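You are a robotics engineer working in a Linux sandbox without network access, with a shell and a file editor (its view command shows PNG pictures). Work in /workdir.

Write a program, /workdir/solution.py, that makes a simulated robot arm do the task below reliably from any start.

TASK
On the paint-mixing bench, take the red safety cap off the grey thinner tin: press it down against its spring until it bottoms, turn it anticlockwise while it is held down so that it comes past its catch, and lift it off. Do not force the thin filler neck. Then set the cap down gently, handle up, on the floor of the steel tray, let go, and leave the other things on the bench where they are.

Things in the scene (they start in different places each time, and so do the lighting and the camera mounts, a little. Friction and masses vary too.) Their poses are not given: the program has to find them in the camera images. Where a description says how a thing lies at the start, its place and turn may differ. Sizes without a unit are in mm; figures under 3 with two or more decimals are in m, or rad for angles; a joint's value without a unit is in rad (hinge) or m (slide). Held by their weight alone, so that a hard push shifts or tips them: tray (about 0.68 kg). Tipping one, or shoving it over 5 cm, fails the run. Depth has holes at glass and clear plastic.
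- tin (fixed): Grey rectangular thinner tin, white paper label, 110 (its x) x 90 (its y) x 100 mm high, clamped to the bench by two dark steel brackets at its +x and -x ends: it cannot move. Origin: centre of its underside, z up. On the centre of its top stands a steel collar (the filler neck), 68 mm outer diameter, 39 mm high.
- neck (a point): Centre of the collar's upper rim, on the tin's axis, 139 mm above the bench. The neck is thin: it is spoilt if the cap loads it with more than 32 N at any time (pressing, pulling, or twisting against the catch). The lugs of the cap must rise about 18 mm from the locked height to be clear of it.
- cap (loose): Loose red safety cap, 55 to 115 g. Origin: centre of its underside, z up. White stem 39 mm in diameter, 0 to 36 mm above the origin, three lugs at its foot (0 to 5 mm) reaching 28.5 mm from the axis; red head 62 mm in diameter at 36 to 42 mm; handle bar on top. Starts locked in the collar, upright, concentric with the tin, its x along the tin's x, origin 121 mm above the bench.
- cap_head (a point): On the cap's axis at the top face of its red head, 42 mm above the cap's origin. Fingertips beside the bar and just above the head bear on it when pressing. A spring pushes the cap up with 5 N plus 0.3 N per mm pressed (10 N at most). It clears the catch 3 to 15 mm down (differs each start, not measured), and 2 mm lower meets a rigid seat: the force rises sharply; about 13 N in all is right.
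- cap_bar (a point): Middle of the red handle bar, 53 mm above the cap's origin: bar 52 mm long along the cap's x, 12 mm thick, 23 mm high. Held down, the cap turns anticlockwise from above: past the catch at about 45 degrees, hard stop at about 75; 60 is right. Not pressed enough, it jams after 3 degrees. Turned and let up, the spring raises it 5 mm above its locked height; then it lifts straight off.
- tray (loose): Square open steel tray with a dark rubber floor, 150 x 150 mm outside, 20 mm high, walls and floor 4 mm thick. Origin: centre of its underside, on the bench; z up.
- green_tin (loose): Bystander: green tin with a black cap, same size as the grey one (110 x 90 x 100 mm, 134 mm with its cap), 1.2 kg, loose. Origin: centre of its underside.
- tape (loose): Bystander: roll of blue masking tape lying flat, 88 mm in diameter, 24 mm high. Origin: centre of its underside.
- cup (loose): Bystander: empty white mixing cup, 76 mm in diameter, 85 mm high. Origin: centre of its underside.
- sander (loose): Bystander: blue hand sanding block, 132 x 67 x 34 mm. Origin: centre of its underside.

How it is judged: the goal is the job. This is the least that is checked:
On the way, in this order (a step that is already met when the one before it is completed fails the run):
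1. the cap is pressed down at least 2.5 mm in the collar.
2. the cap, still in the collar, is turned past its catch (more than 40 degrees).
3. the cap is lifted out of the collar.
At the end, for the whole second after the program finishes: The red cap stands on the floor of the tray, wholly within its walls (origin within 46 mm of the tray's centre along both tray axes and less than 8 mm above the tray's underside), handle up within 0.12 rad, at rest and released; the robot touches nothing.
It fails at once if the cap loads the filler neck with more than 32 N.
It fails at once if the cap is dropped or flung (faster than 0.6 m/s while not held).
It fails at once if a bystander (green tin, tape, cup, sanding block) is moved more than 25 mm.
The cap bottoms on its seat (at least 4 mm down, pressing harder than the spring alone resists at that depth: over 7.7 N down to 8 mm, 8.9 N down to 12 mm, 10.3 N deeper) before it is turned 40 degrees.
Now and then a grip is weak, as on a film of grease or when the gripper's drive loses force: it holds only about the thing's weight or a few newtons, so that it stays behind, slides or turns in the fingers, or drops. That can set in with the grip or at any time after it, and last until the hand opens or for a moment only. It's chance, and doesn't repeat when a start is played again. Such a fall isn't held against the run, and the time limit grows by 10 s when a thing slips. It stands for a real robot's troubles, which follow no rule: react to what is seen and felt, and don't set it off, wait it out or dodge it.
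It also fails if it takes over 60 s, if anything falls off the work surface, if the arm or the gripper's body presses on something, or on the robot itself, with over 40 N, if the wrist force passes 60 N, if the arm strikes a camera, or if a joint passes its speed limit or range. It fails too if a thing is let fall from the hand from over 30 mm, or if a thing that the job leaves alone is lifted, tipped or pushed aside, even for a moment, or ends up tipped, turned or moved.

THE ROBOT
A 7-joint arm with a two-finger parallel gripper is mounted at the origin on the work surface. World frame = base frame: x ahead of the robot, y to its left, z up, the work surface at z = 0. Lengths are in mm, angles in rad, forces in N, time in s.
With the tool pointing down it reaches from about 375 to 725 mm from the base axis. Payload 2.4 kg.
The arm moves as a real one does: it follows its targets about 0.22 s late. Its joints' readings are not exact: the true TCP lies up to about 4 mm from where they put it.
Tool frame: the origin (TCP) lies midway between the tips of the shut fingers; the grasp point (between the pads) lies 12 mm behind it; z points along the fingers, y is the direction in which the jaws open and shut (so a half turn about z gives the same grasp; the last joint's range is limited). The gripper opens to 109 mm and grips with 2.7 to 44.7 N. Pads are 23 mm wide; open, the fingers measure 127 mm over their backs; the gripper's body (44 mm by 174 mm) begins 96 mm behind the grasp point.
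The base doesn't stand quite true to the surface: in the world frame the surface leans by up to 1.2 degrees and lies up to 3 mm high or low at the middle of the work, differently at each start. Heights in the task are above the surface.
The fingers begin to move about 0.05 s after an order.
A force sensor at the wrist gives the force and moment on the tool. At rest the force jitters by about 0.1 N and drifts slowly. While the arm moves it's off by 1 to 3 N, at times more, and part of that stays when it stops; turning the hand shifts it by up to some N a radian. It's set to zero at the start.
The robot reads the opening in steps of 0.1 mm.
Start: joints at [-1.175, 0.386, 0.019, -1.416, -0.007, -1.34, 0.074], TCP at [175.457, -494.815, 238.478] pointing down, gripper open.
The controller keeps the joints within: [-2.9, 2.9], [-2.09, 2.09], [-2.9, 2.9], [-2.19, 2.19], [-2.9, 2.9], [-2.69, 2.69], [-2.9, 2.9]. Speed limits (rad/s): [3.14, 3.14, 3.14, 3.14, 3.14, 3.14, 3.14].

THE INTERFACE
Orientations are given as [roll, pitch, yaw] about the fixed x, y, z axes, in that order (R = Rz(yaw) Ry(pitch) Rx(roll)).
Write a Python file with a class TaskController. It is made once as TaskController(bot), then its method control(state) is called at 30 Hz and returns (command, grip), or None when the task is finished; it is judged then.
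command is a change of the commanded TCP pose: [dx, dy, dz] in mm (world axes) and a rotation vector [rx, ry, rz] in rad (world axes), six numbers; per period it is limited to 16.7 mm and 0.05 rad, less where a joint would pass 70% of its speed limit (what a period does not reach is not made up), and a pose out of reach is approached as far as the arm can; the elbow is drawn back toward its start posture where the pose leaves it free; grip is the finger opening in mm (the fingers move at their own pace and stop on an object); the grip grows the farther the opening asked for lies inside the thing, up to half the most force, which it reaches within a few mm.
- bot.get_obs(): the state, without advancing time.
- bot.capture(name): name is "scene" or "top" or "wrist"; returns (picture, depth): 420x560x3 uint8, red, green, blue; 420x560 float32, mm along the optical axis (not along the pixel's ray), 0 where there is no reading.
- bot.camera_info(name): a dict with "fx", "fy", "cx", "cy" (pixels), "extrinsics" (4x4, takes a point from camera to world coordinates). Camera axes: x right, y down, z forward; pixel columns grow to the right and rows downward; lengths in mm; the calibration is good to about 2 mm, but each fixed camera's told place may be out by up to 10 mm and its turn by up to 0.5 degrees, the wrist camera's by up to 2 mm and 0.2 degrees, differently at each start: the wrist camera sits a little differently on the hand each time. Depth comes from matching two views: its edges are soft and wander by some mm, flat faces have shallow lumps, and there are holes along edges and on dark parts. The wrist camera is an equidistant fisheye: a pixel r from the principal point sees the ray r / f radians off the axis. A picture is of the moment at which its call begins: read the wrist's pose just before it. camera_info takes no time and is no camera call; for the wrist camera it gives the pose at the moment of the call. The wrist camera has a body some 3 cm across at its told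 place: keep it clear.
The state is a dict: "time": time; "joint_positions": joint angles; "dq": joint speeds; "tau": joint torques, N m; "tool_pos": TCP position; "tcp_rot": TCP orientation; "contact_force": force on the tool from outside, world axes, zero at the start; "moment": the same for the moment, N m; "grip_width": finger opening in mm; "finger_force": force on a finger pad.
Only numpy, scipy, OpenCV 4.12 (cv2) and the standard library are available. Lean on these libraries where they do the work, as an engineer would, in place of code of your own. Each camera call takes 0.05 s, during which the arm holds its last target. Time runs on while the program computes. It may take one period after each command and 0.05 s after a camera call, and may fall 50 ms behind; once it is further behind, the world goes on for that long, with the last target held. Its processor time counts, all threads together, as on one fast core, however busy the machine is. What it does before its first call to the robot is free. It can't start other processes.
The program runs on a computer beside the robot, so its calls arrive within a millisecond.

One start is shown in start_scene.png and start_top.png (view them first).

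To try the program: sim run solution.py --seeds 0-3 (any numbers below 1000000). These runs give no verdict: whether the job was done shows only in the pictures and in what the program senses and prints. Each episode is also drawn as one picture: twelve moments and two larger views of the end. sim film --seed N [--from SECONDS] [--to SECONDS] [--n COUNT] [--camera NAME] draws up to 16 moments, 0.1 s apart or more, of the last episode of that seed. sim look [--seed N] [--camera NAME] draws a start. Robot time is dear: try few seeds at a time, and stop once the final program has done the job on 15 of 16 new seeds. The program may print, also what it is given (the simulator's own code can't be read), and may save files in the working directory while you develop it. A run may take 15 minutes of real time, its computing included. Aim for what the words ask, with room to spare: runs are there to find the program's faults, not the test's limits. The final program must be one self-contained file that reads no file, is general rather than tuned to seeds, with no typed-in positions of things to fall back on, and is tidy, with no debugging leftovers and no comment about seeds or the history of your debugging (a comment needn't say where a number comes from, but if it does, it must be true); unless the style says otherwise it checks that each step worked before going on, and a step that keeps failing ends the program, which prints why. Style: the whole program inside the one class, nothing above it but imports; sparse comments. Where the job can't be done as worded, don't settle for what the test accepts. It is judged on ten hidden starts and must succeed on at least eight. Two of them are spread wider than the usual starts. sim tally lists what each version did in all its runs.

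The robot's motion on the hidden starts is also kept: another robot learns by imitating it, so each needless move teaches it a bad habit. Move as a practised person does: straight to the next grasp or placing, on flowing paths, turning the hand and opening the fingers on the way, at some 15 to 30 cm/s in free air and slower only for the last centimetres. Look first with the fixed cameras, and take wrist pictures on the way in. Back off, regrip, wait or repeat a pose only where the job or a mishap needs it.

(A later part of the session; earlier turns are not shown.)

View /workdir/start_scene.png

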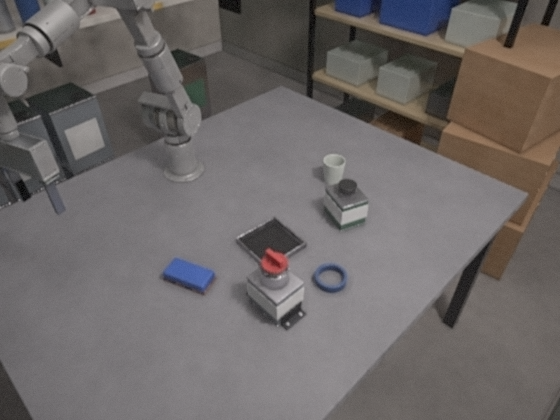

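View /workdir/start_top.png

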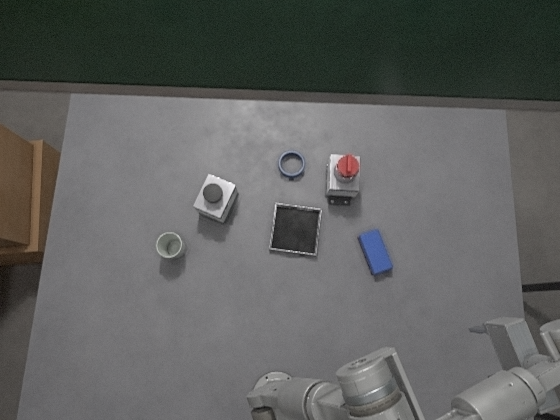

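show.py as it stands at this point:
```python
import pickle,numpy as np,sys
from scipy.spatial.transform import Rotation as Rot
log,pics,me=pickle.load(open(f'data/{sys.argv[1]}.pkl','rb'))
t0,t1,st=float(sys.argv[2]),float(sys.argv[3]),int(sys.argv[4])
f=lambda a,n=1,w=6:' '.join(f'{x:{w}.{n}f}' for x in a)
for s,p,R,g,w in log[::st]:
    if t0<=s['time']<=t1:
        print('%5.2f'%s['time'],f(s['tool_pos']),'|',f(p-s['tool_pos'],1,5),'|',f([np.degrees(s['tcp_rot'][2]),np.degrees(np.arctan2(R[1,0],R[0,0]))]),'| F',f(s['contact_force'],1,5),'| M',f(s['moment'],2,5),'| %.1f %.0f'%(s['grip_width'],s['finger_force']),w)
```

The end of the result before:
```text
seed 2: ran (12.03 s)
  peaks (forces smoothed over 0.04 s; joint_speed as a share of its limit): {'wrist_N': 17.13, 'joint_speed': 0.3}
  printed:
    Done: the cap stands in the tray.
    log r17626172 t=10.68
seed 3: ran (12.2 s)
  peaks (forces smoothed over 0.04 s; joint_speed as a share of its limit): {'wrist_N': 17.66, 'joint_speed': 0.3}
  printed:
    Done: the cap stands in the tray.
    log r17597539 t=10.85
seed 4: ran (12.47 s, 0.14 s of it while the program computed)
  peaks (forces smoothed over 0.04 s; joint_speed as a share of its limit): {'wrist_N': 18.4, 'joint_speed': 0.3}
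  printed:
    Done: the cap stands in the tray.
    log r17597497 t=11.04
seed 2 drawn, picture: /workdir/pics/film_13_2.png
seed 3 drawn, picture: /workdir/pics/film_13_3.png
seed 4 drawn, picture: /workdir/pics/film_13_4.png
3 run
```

```bash
cd /workdir; python3 show.py r17597497 0 12 2
```

View /workdir/pics/film_13_4.png

```text
 0.06  176.2 -494.0  237.2 |   0.3   0.5   1.3 |  -70.6  -70.5 | F   0.0  -0.0   0.1 | M -0.01 -0.01  0.01 | 108.9 0 move_by_bar/reach_for_bar/travel
 0.23  176.2 -494.0  237.3 |   4.1   5.4   1.6 |  -70.6  -70.5 | F   0.1  -0.1   0.1 | M -0.00 -0.00  0.01 | 108.3 0 move_by_bar/reach_for_bar/travel
 0.29  176.3 -493.9  237.7 |   8.7  11.3   1.6 |  -70.6  -70.5 | F  -0.0  -0.9   0.3 | M -0.04  0.02 -0.00 | 101.9 0 move_by_bar/reach_for_bar/travel
 0.36  177.5 -492.2  238.2 |  13.8  17.7   1.7 |  -70.6  -70.4 | F  -0.3  -0.5  -0.1 | M -0.04  0.02 -0.00 | 92.9 0 move_by_bar/reach_for_bar/travel
 0.42  180.1 -488.8  238.6 |  19.1  24.6   2.0 |  -70.6  -70.1 | F  -0.3   0.3   0.1 | M -0.02  0.01 -0.01 | 83.3 0 move_by_bar/reach_for_bar/travel
 0.49  184.1 -483.7  239.1 |  24.7  31.7   2.3 |  -70.5  -69.7 | F   0.3   0.3  -0.4 | M -0.02  0.00 -0.02 | 73.6 0 move_by_bar/reach_for_bar/travel
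 0.56  189.4 -476.6  239.6 |  30.5  39.0   2.6 |  -70.5  -69.1 | F  -0.7   0.5  -1.0 | M -0.01  0.01 -0.01 | 63.8 0 move_by_bar/reach_for_bar/travel
 0.62  196.3 -467.7  240.4 |  35.0  44.8   2.8 |  -70.2  -68.3 | F  -0.0  -0.8   0.3 | M -0.04  0.02  0.00 | 54.1 0 move_by_bar/reach_for_bar/travel
 0.69  205.4 -456.6  241.2 |  37.4  48.5   2.9 |  -69.8  -67.3 | F  -0.4  -0.5   0.7 | M -0.00  0.01  0.00 | 44.2 0 move_by_bar/reach_for_bar/travel
 0.76  215.5 -444.2  242.1 |  38.6  50.7   2.9 |  -69.3  -66.3 | F  -1.8   0.5  -0.6 | M -0.01 -0.00 -0.01 | 38.1 0 move_by_bar/reach_for_bar/travel
 0.82  226.3 -430.7  243.1 |  39.3  52.1   2.8 |  -68.6  -65.0 | F   1.2  -0.9   1.9 | M  0.00 -0.00  0.01 | 36.5 0 move_by_bar/reach_for_bar/travel
 0.89  237.4 -416.7  244.0 |  39.6  52.8   2.8 |  -67.7  -63.7 | F   1.7   1.1   0.0 | M  0.01 -0.02 -0.00 | 36.1 0 move_by_bar/reach_for_bar/travel
 0.96  248.7 -402.4  245.0 |  39.8  53.2   2.7 |  -66.7  -62.3 | F   0.6  -0.1  -2.2 | M  0.02  0.00  0.00 | 36.0 0 move_by_bar/reach_for_bar/travel
 1.02  260.0 -387.8  245.9 |  39.9  53.4   2.6 |  -65.6  -60.8 | F  -0.2   0.1   0.2 | M -0.01 -0.00 -0.01 | 36.0 0 move_by_bar/reach_for_bar/travel
 1.09  271.3 -373.0  246.7 |  40.1  53.3   2.5 |  -64.3  -59.1 | F   1.3   1.3   2.2 | M  0.00 -0.01 -0.00 | 36.0 0 move_by_bar/reach_for_bar/travel
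 1.16  282.5 -358.2  247.6 |  40.4  53.2   2.4 |  -63.0  -57.5 | F  -0.5   1.5   1.6 | M  0.02 -0.02 -0.02 | 36.0 0 move_by_bar/reach_for_bar/travel
 1.23  293.5 -343.2  248.4 |  40.7  53.0   2.3 |  -61.5  -55.7 | F   0.6  -0.2  -0.2 | M  0.00 -0.01  0.01 | 36.0 0 move_by_bar/reach_for_bar/travel
 1.29  304.8 -328.5  249.2 |  40.9  53.0   2.3 |  -60.0  -54.0 | F   0.8   1.2  -0.5 | M -0.01 -0.02 -0.01 | 36.0 0 move_by_bar/reach_for_bar/travel
 1.36  316.3 -313.9  250.0 |  40.8  53.2   2.2 |  -58.4  -52.1 | F   1.6   1.1  -0.8 | M  0.00 -0.02  0.00 | 36.0 0 move_by_bar/reach_for_bar/travel
 1.43  327.7 -299.2  250.7 |  40.9  53.2   2.1 |  -56.7  -50.3 | F   2.1  -0.7  -0.6 | M -0.01 -0.01 -0.00 | 36.0 0 move_by_bar/reach_for_bar/travel
 1.49  339.0 -284.5  251.4 |  41.0  53.3   2.0 |  -55.0  -48.5 | F   1.3   0.2  -3.3 | M -0.00  0.00 -0.00 | 36.0 0 move_by_bar/reach_for_bar/travel
 1.56  350.4 -269.9  252.1 |  41.1  53.4   1.8 |  -53.2  -46.6 | F   0.8  -1.5  -1.0 | M -0.01 -0.02  0.01 | 36.0 0 move_by_bar/reach_for_bar/travel
 1.62  361.6 -255.1  252.5 |  41.3  53.4   2.1 |  -51.4  -44.8 | F   0.0  -1.3   0.3 | M -0.00 -0.02 -0.00 | 36.0 0 move_by_bar/reach_for_bar/travel
 1.69  372.6 -240.2  252.7 |  41.7  53.3   2.3 |  -49.6  -43.0 | F  -0.8  -1.0  -0.2 | M  0.01 -0.01  0.01 | 36.0 0 move_by_bar/reach_for_bar/travel
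 1.76  383.4 -225.3  253.9 |  42.4  53.1   1.5 |  -47.8  -41.2 | F   1.8  -1.2  -1.2 | M -0.00  0.01  0.01 | 36.0 0 move_by_bar/reach_for_bar/travel
 1.82  394.1 -210.4  254.8 |  43.2  52.9   1.1 |  -45.9  -39.5 | F   1.1  -0.0  -0.4 | M  0.01 -0.01 -0.00 | 36.0 0 move_by_bar/reach_for_bar/travel
 1.89  405.5 -195.9  255.5 |  43.2  53.2   0.7 |  -44.1  -37.8 | F   2.4   0.4  -0.0 | M  0.01 -0.03  0.00 | 36.0 0 move_by_bar/reach_for_bar/travel
 1.96  416.8 -181.3  256.0 |  43.3  53.4   0.5 |  -42.4  -36.3 | F  -0.0  -0.4   1.2 | M  0.01 -0.02  0.00 | 36.0 0 move_by_bar/reach_for_bar/travel
 2.02  428.1 -166.8  256.5 |  43.5  53.6   0.3 |  -40.7  -34.8 | F  -0.4   0.0   0.8 | M  0.02 -0.02  0.01 | 36.0 0 move_by_bar/reach_for_bar/travel
 2.09  439.4 -152.5  256.9 |  43.7  54.1  -0.0 |  -39.0  -33.3 | F  -0.0  -0.5   1.1 | M  0.02 -0.03 -0.01 | 36.0 0 move_by_bar/reach_for_bar/travel
 2.16  450.5 -138.4  257.3 |  44.0  54.8  -0.3 |  -37.5  -32.0 | F  -0.9   0.1   0.9 | M  0.01 -0.01 -0.00 | 36.0 0 move_by_bar/reach_for_bar/travel
 2.23  461.6 -124.8  257.6 |  44.4  55.9  -0.7 |  -36.0  -30.9 | F  -0.2  -0.7   0.8 | M -0.01 -0.01 -0.00 | 36.0 0 move_by_bar/reach_for_bar/travel
 2.29  473.1 -110.2  257.8 |  44.3  56.0  -1.0 |  -34.6  -29.8 | F   0.5   1.0  -0.1 | M  0.02 -0.03 -0.01 | 36.0 0 move_by_bar/reach_for_bar/travel
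 2.36  484.7  -95.5  258.0 |  44.2  56.1  -1.4 |  -33.2  -28.9 | F   0.9  -1.4  -0.5 | M  0.01 -0.03  0.01 | 36.0 0 move_by_bar/reach_for_bar/travel
 2.42  496.2  -80.8  258.1 |  45.2  57.9  -0.0 |  -32.0  -27.6 | F   0.5  -1.0  -0.3 | M -0.00 -0.03  0.01 | 36.0 0 move_by_bar/reach_for_bar/travel
 2.54  516.6  -55.4  257.9 |  41.1  53.9   1.9 |  -30.0  -26.1 | F   0.6  -0.5   0.3 | M  0.02 -0.14  0.01 | 36.0 0 move_by_bar/reach_for_bar/travel
 2.61  524.8  -41.5  258.5 |  45.1  56.0   1.7 |  -28.9  -25.3 | F  -0.0  -0.9   0.8 | M  0.02  0.00 -0.00 | 36.0 0 move_by_bar/reach_for_bar/travel
 2.67  536.2  -27.7  259.5 |  45.6  57.7   0.1 |  -27.9  -24.9 | F   1.0   0.0   1.3 | M  0.01 -0.00  0.00 | 36.0 0 move_by_bar/reach_for_bar/travel
 2.74  548.2  -13.9  260.5 |  45.3  59.0  -2.4 |  -27.0  -24.7 | F   0.2   0.6   0.5 | M  0.03 -0.03 -0.00 | 36.0 0 move_by_bar/reach_for_bar/travel
 2.86  569.6   12.8  260.8 |  38.4  51.0  -5.9 |  -25.7  -24.7 | F   0.6  -0.9  -1.2 | M  0.01 -0.02 -0.00 | 36.0 0 move_by_bar/reach_for_bar/travel
 2.92  579.4   28.0  260.3 |  39.8  50.1  -9.3 |  -25.1  -24.6 | F   0.9   1.6   1.8 | M  0.01 -0.02  0.00 | 36.0 0 move_by_bar/reach_for_bar/travel
 2.99  588.4   41.9  259.5 |  41.2  49.8 -14.0 |  -24.6  -24.6 | F   0.9   1.5  -0.1 | M  0.02 -0.03  0.01 | 36.0 0 move_by_bar/reach_for_bar/travel
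 3.11  608.2   64.3  254.9 |  32.0  41.1 -21.9 |  -24.5  -24.6 | F  -0.4   0.4  -0.2 | M  0.01 -0.02  0.00 | 36.0 0 move_by_bar/reach_for_bar/travel
 3.17  616.7   76.4  251.4 |  24.7  30.9 -32.5 |  -24.4  -24.6 | F   0.9  -0.2   1.7 | M  0.00 -0.02 -0.00 | 36.0 0 move_by_bar/reach_for_bar/travel
 3.24  624.6   88.0  245.9 |  16.7  19.2 -39.9 |  -24.3  -24.5 | F   0.8   0.7  -0.5 | M  0.00 -0.01  0.00 | 36.0 0 move_by_bar/reach_for_bar/travel
 3.31  630.6   98.9  236.9 |  10.6   8.3 -42.2 |  -24.1  -24.5 | F   1.8  -0.8   1.8 | M  0.01 -0.04  0.00 | 36.0 0 move_by_bar/reach_for_bar/travel
 3.42  637.6  106.5  219.2 |   3.5   0.9 -37.1 |  -24.0  -24.4 | F   3.0  -0.5  -0.7 | M  0.02 -0.04  0.00 | 36.0 0 move_by_bar/reach_for_bar/travel
 3.49  639.7  106.3  209.9 |   1.3   1.1 -35.4 |  -24.2  -24.4 | F   0.5   0.9   0.0 | M  0.03 -0.03 -0.01 | 36.0 0 move_by_bar/reach_for_bar/travel
 3.56  640.8  104.9  200.1 |   0.2   2.6 -31.5 |  -24.4  -24.4 | F   1.2  -0.2   0.2 | M -0.00 -0.04 -0.02 | 36.0 0 move_by_bar/reach_for_bar/travel
 3.62  641.3  104.0  190.9 |  -0.4   3.5 -26.5 |  -24.5  -24.4 | F   0.3   0.8  -0.2 | M  0.01 -0.04  0.00 | 36.0 0 move_by_bar/reach_for_bar/travel
 3.69  641.8  103.3  182.8 |  -0.9   4.2 -20.2 |  -24.6  -24.4 | F  -0.0  -0.4  -0.2 | M -0.01  0.00  0.01 | 36.0 0 move_by_bar/reach_for_bar/travel
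 3.76  641.9  102.8  175.9 |  -1.0   4.7 -13.3 |  -24.7  -24.4 | F   0.7  -0.2   0.0 | M -0.06 -0.03 -0.00 | 36.0 0 move_by_bar/reach_for_bar/hold
 3.83  641.4  104.1  170.7 |  -0.5   3.4  -8.1 |  -24.6  -24.4 | F   0.4  -0.4   0.0 | M  0.00 -0.03 -0.01 | 36.0 0 move_by_bar/reach_for_bar/hold
 3.89  641.3  105.3  167.4 |  -0.4   2.2  -4.8 |  -24.5  -24.4 | F   0.2  -0.0  -0.7 | M  0.01 -0.04  0.00 | 36.0 0 move_by_bar/reach_for_bar/hold
 3.96  641.2  106.2  165.4 |  -0.3   1.3  -2.9 |  -24.4  -24.4 | F   0.1  -0.3  -0.4 | M  0.01 -0.02  0.00 | 36.0 0 move_by_bar/close_on
 4.03  641.1  106.9  164.3 |  -0.2   0.6  -1.7 |  -24.3  -24.4 | F   0.5  -0.1  -0.4 | M  0.00 -0.03 -0.00 | 32.8 0 move_by_bar/close_on
 4.09  641.0  107.4  163.7 |  -0.1   0.1  -1.1 |  -24.3  -24.4 | F   0.6  -0.1  -0.2 | M -0.01 -0.02  0.00 | 24.7 0 move_by_bar/close_on
 4.16  640.9  107.9  163.1 |   0.0  -0.4  -0.6 |  -24.2  -24.4 | F   0.2  -0.6   0.1 | M -0.00 -0.02 -0.01 | 15.3 0 move_by_bar/close_on
 4.22  640.5  107.6  163.0 |   0.4  -0.1  -2.1 |  -24.2  -24.4 | F   1.0  -0.1   3.5 | M  0.07 -0.02  0.00 | 12.0 22 move_by_bar/press
 4.29  640.4  107.7  163.0 |   0.4  -0.1  -2.8 |  -24.2  -24.4 | F   0.8  -0.4   3.9 | M -0.01 -0.05  0.00 | 12.0 22 move_by_bar/press
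 4.36  640.4  107.6  162.6 |   0.4  -0.1  -3.1 |  -24.2  -24.4 | F   0.7  -0.2   4.2 | M -0.01 -0.02  0.02 | 12.0 22 move_by_bar/press
 4.42  640.4  107.6  161.9 |   0.4  -0.1  -3.2 |  -24.2  -24.4 | F   0.8  -0.3   4.6 | M -0.01 -0.01  0.01 | 12.0 22 move_by_bar/press
 4.49  640.4  107.6  161.1 |   0.4  -0.1  -3.3 |  -24.2  -24.4 | F   0.6  -0.1   4.3 | M -0.02 -0.03  0.01 | 12.0 22 move_by_bar/press
 4.56  640.4  107.6  160.5 |   0.4  -0.1  -3.4 |  -24.2  -24.4 | F   0.6   0.3   4.4 | M -0.02 -0.03  0.01 | 12.0 22 move_by_bar/press
 4.62  640.5  107.6  159.8 |   0.3  -0.1  -3.4 |  -24.3  -24.4 | F   0.3  -0.3   4.9 | M -0.04  0.07  0.00 | 12.0 22 move_by_bar/press
 4.69  640.5  107.6  159.1 |   0.3  -0.1  -3.5 |  -24.3  -24.4 | F  -0.2  -0.4   5.1 | M -0.05  0.23  0.00 | 12.0 22 move_by_bar/press
 4.76  640.5  107.6  158.5 |   0.2  -0.1  -3.7 |  -24.3  -24.4 | F  -0.6  -0.6   5.8 | M -0.07  0.34  0.00 | 12.0 22 move_by_bar/press
 4.83  641.0  107.8  158.0 |  -0.3  -0.3  -3.8 |  -24.3  -24.4 | F   0.1  -0.5   6.1 | M -0.06  0.22 -0.00 | 12.0 22 move_by_bar/press
 4.89  641.1  107.8  157.4 |  -0.3  -0.3  -4.0 |  -24.3  -24.4 | F  -0.2  -0.1   5.9 | M -0.07  0.24 -0.01 | 12.0 22 move_by_bar/press
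 4.96  641.1  107.8  156.7 |  -0.4  -0.3  -4.1 |  -24.3  -24.4 | F  -0.7  -0.3   6.1 | M -0.07  0.26 -0.00 | 12.0 22 move_by_bar/press
 5.03  641.1  107.8  156.0 |  -0.4  -0.3  -4.2 |  -24.3  -24.4 | F  -0.5  -0.1   6.0 | M -0.07  0.27 -0.00 | 12.0 22 move_by_bar/press
 5.09  641.1  107.8  155.5 |  -0.5  -0.3  -4.2 |  -24.3  -24.4 | F  -0.9   0.2   8.5 | M -0.03  0.35  0.01 | 12.0 22 move_by_bar/press
 5.16  641.1  107.7  155.5 |  -0.5  -0.2  -4.1 |  -24.3  -24.4 | F  -1.5  -0.3  10.9 | M -0.02  0.55  0.01 | 12.0 22 move_by_bar/press
 5.22  641.1  107.7  155.5 |  -0.6  -0.2  -4.0 |  -24.3  -24.2 | F  -1.7  -0.3  12.4 | M -0.01  0.66  0.01 | 12.0 22 move_by_bar/turn
 5.29  641.1  107.7  155.4 |  -0.8  -0.3  -3.8 |  -24.3  -23.2 | F  -2.1  -0.4  13.6 | M -0.01  0.73  0.00 | 12.0 22 move_by_bar/turn
 5.36  641.3  107.8  155.4 |  -1.1  -0.3  -3.7 |  -24.2  -21.6 | F  -1.8  -0.1  13.4 | M -0.00  0.62 -0.00 | 12.0 22 move_by_bar/turn
 5.42  641.4  107.9  155.4 |  -1.3  -0.4  -3.6 |  -24.0  -19.9 | F  -1.4  -0.1  13.6 | M -0.02  0.60 -0.00 | 12.0 22 move_by_bar/turn
 5.49  641.7  108.0  155.4 |  -1.6  -0.5  -3.6 |  -23.2  -18.2 | F  -0.2  -0.4  13.7 | M -0.02  0.46 -0.02 | 12.0 22 move_by_bar/turn
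 5.56  641.9  108.2  155.4 |  -1.9  -0.7  -3.4 |  -22.1  -16.4 | F  -0.0   0.1  14.9 | M  0.00  0.37 -0.02 | 12.0 22 move_by_bar/turn
 5.62  642.1  108.3  155.4 |  -2.1  -0.9  -3.0 |  -20.7  -14.7 | F  -0.3  -0.0  16.3 | M  0.02  0.41 -0.03 | 12.0 22 move_by_bar/turn
 5.69  642.2  108.6  155.4 |  -2.1  -1.1  -2.5 |  -19.1  -12.4 | F  -0.1  -0.5  18.4 | M  0.05  0.47 -0.04 | 12.0 22 move_by_bar/turn
 5.76  642.2  108.5  155.4 |  -2.2  -1.1  -2.0 |  -17.6   -9.4 | F  -0.7  -0.5  18.9 | M  0.02  0.62 -0.10 | 12.0 22 move_by_bar/turn
 5.83  642.0  108.4  155.4 |  -2.1  -1.0  -1.8 |  -15.8   -5.6 | F  -1.0  -0.5  17.6 | M  0.12  0.55 -0.10 | 12.0 22 move_by_bar/turn
 5.89  641.8  108.3  155.4 |  -1.9  -0.9  -1.6 |  -13.5   -1.8 | F  -1.4  -0.9  16.7 | M  0.00  0.57 -0.10 | 12.0 22 move_by_bar/turn
 5.96  641.6  108.2  155.4 |  -1.8  -0.8  -1.6 |  -10.7    2.0 | F  -1.2  -0.7  15.7 | M  0.05  0.55 -0.08 | 12.0 22 move_by_bar/turn
 6.03  641.4  108.1  155.4 |  -1.7  -0.7  -1.4 |   -7.5    5.8 | F  -0.8  -0.6  15.6 | M  0.05  0.55 -0.07 | 12.0 22 move_by_bar/turn
 6.09  641.3  108.0  155.4 |  -1.6  -0.7  -1.4 |   -4.0    9.6 | F  -0.7   0.1  15.1 | M  0.04  0.54 -0.06 | 12.0 22 move_by_bar/turn
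 6.16  641.3  108.1  155.4 |  -1.6  -0.7  -1.4 |   -0.4   13.5 | F  -0.5  -0.6  13.7 | M  0.06  0.49 -0.05 | 12.0 22 move_by_bar/turn
 6.22  641.3  108.1  155.4 |  -1.7  -0.8  -1.3 |    3.3   17.3 | F   0.6   0.4  14.5 | M  0.06  0.37 -0.03 | 12.0 22 move_by_bar/turn
 6.29  641.4  108.3  155.5 |  -1.7  -0.9  -1.2 |    7.0   21.1 | F  -0.5  -0.2  14.5 | M  0.05  0.28 -0.05 | 12.0 22 move_by_bar/turn
 6.36  641.2  108.3  155.5 |  -1.6  -1.0  -1.2 |   10.8   24.9 | F  -1.3  -0.2  13.9 | M  0.05  0.39 -0.05 | 12.0 22 move_by_bar/turn
 6.42  641.1  108.1  155.4 |  -1.5  -0.8  -1.2 |   14.6   28.7 | F  -0.3   0.1  12.8 | M  0.06  0.43 -0.07 | 12.0 22 move_by_bar/turn
 6.49  641.0  107.7  155.5 |  -1.5  -0.3  -1.1 |   18.3   31.7 | F  -0.2   0.4  13.9 | M  0.09  0.43 -0.06 | 12.0 22 move_by_bar/turn
 6.56  641.0  107.3  155.5 |  -1.5   0.1  -1.0 |   22.1   34.0 | F   0.4   0.5  14.1 | M  0.03  0.44 -0.07 | 12.0 22 move_by_bar/turn
 6.62  641.0  107.0  155.5 |  -1.5   0.3  -1.0 |   25.6   35.3 | F   0.0  -0.0  13.6 | M  0.02  0.41 -0.06 | 12.0 22 move_by_bar/turn
 6.69  641.1  106.9  155.5 |  -1.5   0.4  -1.0 |   28.6   35.6 | F   0.2  -0.5  13.2 | M  0.02  0.36 -0.04 | 12.0 22 move_by_bar/turn
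 6.76  641.1  106.9  155.5 |  -1.6   0.5  -1.0 |   31.1   35.6 | F   0.2   0.5  12.9 | M  0.02  0.31 -0.03 | 12.0 22 move_by_bar/turn
 6.83  641.1  106.9  155.5 |  -1.6   0.4  -0.7 |   32.8   35.6 | F   0.6   0.5  13.3 | M  0.04  0.26 -0.03 | 12.0 22 move_by_bar/draw_out
 6.89  641.1  106.9  155.5 |  -1.6   0.4   0.9 |   33.9   35.6 | F   1.3   0.7  13.7 | M  0.15  0.17 -0.03 | 12.0 22 move_by_bar/draw_out
 6.96  641.1  107.0  155.5 |  -1.5   0.4   3.9 |   34.5   35.6 | F   1.9   0.1  14.6 | M  0.11  0.06 -0.03 | 12.0 22 move_by_bar/draw_out
 7.03  641.1  107.0  155.5 |  -1.4   0.4   7.2 |   34.9   35.6 | F   1.3   0.3  10.9 | M  0.08  0.03 -0.00 | 12.0 22 move_by_bar/draw_out
 7.09  641.0  107.0  155.7 |  -1.3   0.4   8.9 |   35.1   35.6 | F   1.3   0.1   5.6 | M  0.05 -0.05  0.00 | 12.0 22 move_by_bar/draw_out
 7.16  641.0  107.0  157.1 |  -1.2   0.4   9.4 |   35.3   35.6 | F   1.8   0.1   5.5 | M  0.07 -0.19 -0.00 | 12.0 22 move_by_bar/draw_out
 7.22  641.0  107.0  158.6 |  -1.2   0.4   9.7 |   35.3   35.6 | F   1.9   0.1   5.1 | M  0.05 -0.23  0.00 | 12.0 22 move_by_bar/draw_out
 7.29  641.0  107.0  160.2 |  -1.1   0.4  10.0 |   35.4   35.6 | F   2.8   0.4   4.9 | M  0.07 -0.29  0.02 | 12.0 22 move_by_bar/draw_out
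 7.36  640.8  107.0  162.1 |  -0.7   0.4  10.0 |   35.4   35.6 | F   2.6   0.3   4.0 | M  0.05 -0.31  0.01 | 12.0 22 move_by_bar/draw_out
 7.42  640.4  107.0  164.3 |  -0.2   0.5   9.6 |   35.5   35.6 | F   1.9   0.5   3.3 | M  0.03 -0.26  0.02 | 12.0 22 move_by_bar/draw_out
 7.49  640.1  107.0  166.6 |   0.1   0.5   9.2 |   35.6   35.6 | F   1.4   0.1   2.9 | M  0.04 -0.22  0.00 | 12.0 22 move_by_bar/draw_out
 7.56  639.5  107.0  168.6 |   0.7   0.5   9.4 |   35.6   35.6 | F   0.0   0.5  -0.5 | M -0.05 -0.21  0.01 | 12.0 22 move_by_bar/draw_out
 7.62  639.4  106.6  170.0 |   0.9   0.9  11.2 |   35.6   35.6 | F   1.9  -0.1  -1.3 | M -0.09 -0.25  0.03 | 12.0 22 move_by_bar/draw_out
 7.69  639.5  106.6  172.5 |   0.9   0.9  12.1 |   35.7   35.6 | F   1.8  -0.0  -0.7 | M -0.08 -0.22  0.01 | 12.0 22 move_by_bar/draw_out
 7.81  639.8  107.1  177.9 |   0.7   0.4  14.5 |   35.8   35.6 | F   2.0  -0.3  -1.3 | M -0.04 -0.13  0.01 | 12.0 22 move_by_bar/carry/travel
 7.88  639.9  107.5  180.8 |  -3.9  -0.4  17.9 |   35.8   35.6 | F   2.4   0.2  -1.1 | M -0.03 -0.16  0.01 | 12.0 22 move_by_bar/carry/travel
 7.94  639.5  108.1  184.5 | -14.6  -2.1  16.6 |   35.9   35.6 | F   0.9   1.1  -1.3 | M -0.02 -0.03 -0.01 | 12.0 22 move_by_bar/carry/travel
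 8.01  638.4  109.6  189.3 | -27.4  -4.9  13.5 |   36.0   35.6 | F   1.3   0.8  -1.4 | M -0.02 -0.08  0.02 | 12.0 22 move_by_bar/carry/travel
 8.07  634.6  109.9  194.8 | -40.3  -6.8   9.3 |   36.0   35.6 | F   1.7  -0.5  -1.2 | M  0.02 -0.10  0.02 | 12.0 22 move_by_bar/carry/travel
 8.14  626.5  108.9  198.8 | -50.8  -7.6   6.3 |   36.0   35.6 | F   1.4  -0.9  -0.1 | M  0.03 -0.10 -0.00 | 12.0 22 move_by_bar/carry/travel
 8.21  615.3  107.3  201.7 | -58.2  -7.7   4.1 |   36.0   35.6 | F   2.7  -0.7  -0.8 | M  0.02 -0.10  0.02 | 12.0 22 move_by_bar/carry/travel
 8.28  601.5  105.3  204.0 | -63.0  -7.5   2.2 |   35.9   35.6 | F   1.4   0.8  -0.6 | M -0.02 -0.06  0.02 | 12.0 22 move_by_bar/carry/travel
 8.34  585.6  104.3  205.8 | -65.7  -8.3   0.5 |   36.0   35.6 | F   0.8   1.3  -0.5 | M  0.02 -0.05  0.02 | 12.0 22 move_by_bar/carry/travel
 8.41  568.6  103.0  207.2 | -67.3  -8.7  -1.6 |   36.0   35.6 | F  -1.5  -0.1  -1.1 | M  0.02 -0.05  0.01 | 12.0 22 move_by_bar/carry/travel
 8.47  550.9  101.3  208.1 | -68.0  -8.8  -4.9 |   36.0   35.6 | F   0.0   0.9  -0.4 | M  0.00 -0.02  0.01 | 12.0 22 move_by_bar/carry/travel
 8.54  532.8   99.6  208.3 | -68.0  -8.8  -9.5 |   36.0   35.6 | F  -1.4   0.4  -1.2 | M  0.00 -0.04  0.02 | 12.0 22 move_by_bar/carry/travel
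 8.61  514.5   97.9  207.7 | -66.7  -8.7 -16.1 |   36.0   35.6 | F   0.6  -1.2  -1.4 | M  0.01 -0.04  0.01 | 12.0 22 move_by_bar/carry/travel
 8.68  495.9   96.0  205.6 | -63.0  -8.2 -25.2 |   36.0   35.6 | F   2.0  -0.5  -0.6 | M  0.01 -0.05 -0.00 | 12.0 22 move_by_bar/carry/travel
 8.74  477.4   94.3  201.6 | -55.1  -7.5 -36.4 |   36.1   35.6 | F   0.5   0.4  -1.0 | M -0.00  0.02  0.01 | 12.0 22 move_by_bar/carry/travel
 8.81  460.8   93.3  194.9 | -43.6  -6.9 -47.3 |   36.1   35.6 | F   1.2   0.3   0.0 | M -0.02  0.01  0.02 | 12.0 22 move_by_bar/carry/travel
 8.88  446.2   93.2  185.0 | -29.8  -6.9 -54.2 |   36.3   35.6 | F   0.3   0.0   0.1 | M -0.03  0.01 -0.00 | 12.0 22 move_by_bar/carry/travel
 8.99  429.1   91.5  161.7 | -13.0  -5.2 -50.6 |   36.3   35.6 | F   1.1   0.4  -2.8 | M  0.03 -0.02  0.00 | 12.0 22 move_by_bar/carry/travel
 9.06  423.9   90.8  150.3 |  -8.0  -4.4 -52.4 |   36.2   35.6 | F   0.3   0.3   0.8 | M -0.01  0.01  0.02 | 12.0 22 move_by_bar/carry/travel
 9.12  421.2   90.5  137.6 |  -5.5  -4.2 -51.2 |   36.2   35.6 | F   0.5  -1.1   0.8 | M  0.01 -0.01  0.02 | 12.0 22 move_by_bar/carry/travel
 9.19  419.3   90.5  124.0 |  -3.8  -4.1 -47.5 |   36.2   35.6 | F  -0.4   0.5  -0.6 | M  0.00 -0.03  0.01 | 12.0 22 move_by_bar/carry/travel
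 9.26  418.1   90.5  110.9 |  -2.7  -4.2 -42.8 |   36.2   35.6 | F   1.7  -0.7  -1.0 | M -0.00 -0.02  0.01 | 12.0 22 move_by_bar/carry/travel
 9.38  416.7   90.3   91.6 |  -1.4  -4.0 -31.9 |   36.2   35.6 | F   1.1   0.4  -0.8 | M -0.01 -0.02  0.02 | 12.0 22 move_by_bar/carry/travel
 9.44  416.5   90.3   83.3 |  -1.3  -4.0 -27.8 |   36.2   35.6 | F   1.7   0.7  -0.2 | M  0.00 -0.05  0.01 | 12.0 22 move_by_bar/carry/travel
 9.51  416.3   90.3   75.7 |  -1.1  -4.0 -22.7 |   36.2   35.6 | F   1.1  -0.3  -0.9 | M -0.00 -0.02  0.01 | 12.0 22 move_by_bar/carry/travel
 9.57  416.2   90.1   69.0 |  -1.0  -3.8 -17.1 |   36.1   35.6 | F   1.1   0.0   0.2 | M  0.01 -0.04 -0.00 | 12.0 22 move_by_bar/carry/set_down
 9.64  416.0   89.4   63.3 |  -0.9  -3.1 -12.2 |   36.0   35.6 | F   1.9   0.4  -0.3 | M  0.01 -0.05  0.01 | 12.0 22 move_by_bar/carry/set_down
 9.71  415.8   88.5   59.0 |  -0.6  -2.1  -8.7 |   36.0   35.6 | F   0.8  -0.1  -0.0 | M  0.01 -0.03  0.02 | 12.0 22 move_by_bar/carry/set_down
 9.78  415.6   87.7   56.0 |  -0.5  -1.4  -6.5 |   35.9   35.6 | F   1.0  -0.1  -0.3 | M  0.00 -0.03 -0.00 | 12.0 22 move_by_bar/carry/set_down
 9.84  415.5   87.3   53.8 |  -0.4  -0.9  -5.1 |   35.9   35.6 | F   1.1  -0.0  -0.5 | M  0.01 -0.04  0.02 | 12.0 22 move_by_bar/carry/set_down
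 9.91  415.4   86.9   52.1 |  -0.3  -0.6  -4.3 |   35.8   35.6 | F   0.3   0.0  -0.5 | M  0.01 -0.02  0.01 | 12.0 22 move_by_bar/carry/set_down
 9.97  415.3   86.7   50.8 |  -0.2  -0.4  -3.7 |   35.8   35.6 | F   1.0  -0.2  -0.4 | M -0.00 -0.04  0.01 | 12.0 22 move_by_bar/carry/set_down
10.04  415.2   86.5   49.7 |  -0.2  -0.2  -3.4 |   35.8   35.6 | F   0.1   0.0  -1.2 | M  0.01 -0.02  0.01 | 12.0 22 move_by_bar/carry/set_down
10.11  415.4   86.5   49.3 |  -0.2  -0.2   0.3 |   35.7   35.6 | F   0.0   1.0  10.9 | M  0.12  0.37  0.00 | 12.0 22 move_by_bar/carry/set_down/let_go/hold
10.18  415.6   86.6   49.1 |  -0.5  -0.3   0.5 |   35.7   35.6 | F   0.8   0.1   0.2 | M  0.01 -0.05  0.01 | 12.5 0 move_by_bar/carry/set_down/let_go/hold
10.24  416.5   86.3   48.8 |  -1.4   0.1   0.8 |   35.7   35.6 | F   1.5   0.5   1.5 | M -0.05 -0.06  0.02 | 18.8 1 move_by_bar/carry/set_down/let_go/hold
10.31  415.9   85.1   48.8 |  -0.7   1.2   1.5 |   35.5   35.6 | F   1.3  -0.3   0.9 | M -0.03 -0.06  0.00 | 27.8 0 move_by_bar/carry/set_down/rise_by/travel
10.38  415.3   84.0   48.8 |  -0.1   2.3   4.8 |   35.3   35.6 | F   1.1  -0.7  -0.2 | M -0.06 -0.09  0.02 | 33.9 0 move_by_bar/carry/set_down/rise_by/travel
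10.44  414.0   84.6   49.1 |   1.3   1.8  10.6 |   35.4   35.6 | F   0.7   0.3  -0.0 | M  0.00 -0.04  0.02 | 35.5 0 move_by_bar/carry/set_down/rise_by/travel
10.51  413.1   85.0   49.8 |   2.3   1.4  18.6 |   35.5   35.6 | F   0.4   0.1  -0.9 | M  0.01 -0.03  0.00 | 35.9 0 move_by_bar/carry/set_down/rise_by/travel
10.57  413.3   85.4   52.4 |   2.3   0.9  26.2 |   35.6   35.6 | F   0.9  -0.1  -0.9 | M  0.02 -0.05  0.01 | 36.0 0 move_by_bar/carry/set_down/rise_by/travel
10.64  413.9   85.8   57.7 |   1.8   0.7  29.5 |   35.6   35.6 | F   0.4  -0.5  -0.5 | M  0.01 -0.04  0.01 | 36.0 0 move_by_bar/carry/set_down/rise_by/travel
10.71  414.7   86.1   65.0 |   1.2   0.4  29.0 |   35.7   35.6 | F   1.0  -0.2  -0.5 | M  0.03 -0.03  0.01 | 36.0 0 move_by_bar/carry/set_down/rise_by/travel
10.78  415.4   86.3   73.0 |   0.5   0.1  25.6 |   35.7   35.6 | F   1.1  -0.8  -1.2 | M  0.01 -0.03  0.01 | 36.0 0 move_by_bar/carry/set_down/rise_by/travel
10.84  415.9   86.5   80.6 |   0.0  -0.0  20.8 |   35.7   35.6 | F   0.9  -0.5  -0.3 | M -0.00 -0.03  0.01 | 36.0 0 move_by_bar/carry/set_down/rise_by/travel
10.91  416.1   86.6   87.4 |  -0.1  -0.2  16.0 |   35.7   35.6 | F   0.4  -0.0   0.2 | M  0.01 -0.04  0.00 | 36.0 0 move_by_bar/carry/set_down/rise_by/travel
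10.97  416.1   86.8   92.8 |  -0.1  -0.3  11.7 |   35.7   35.6 | F   1.6   0.8   0.6 | M  0.01 -0.03  0.02 | 36.0 0 move_by_bar/carry/set_down/rise_by/travel
11.04  416.0   86.9   97.0 |  -0.0  -0.5   7.6 |   35.8   35.6 | F   0.8   0.7   0.5 | M  0.01 -0.05  0.00 | 36.0 0
```

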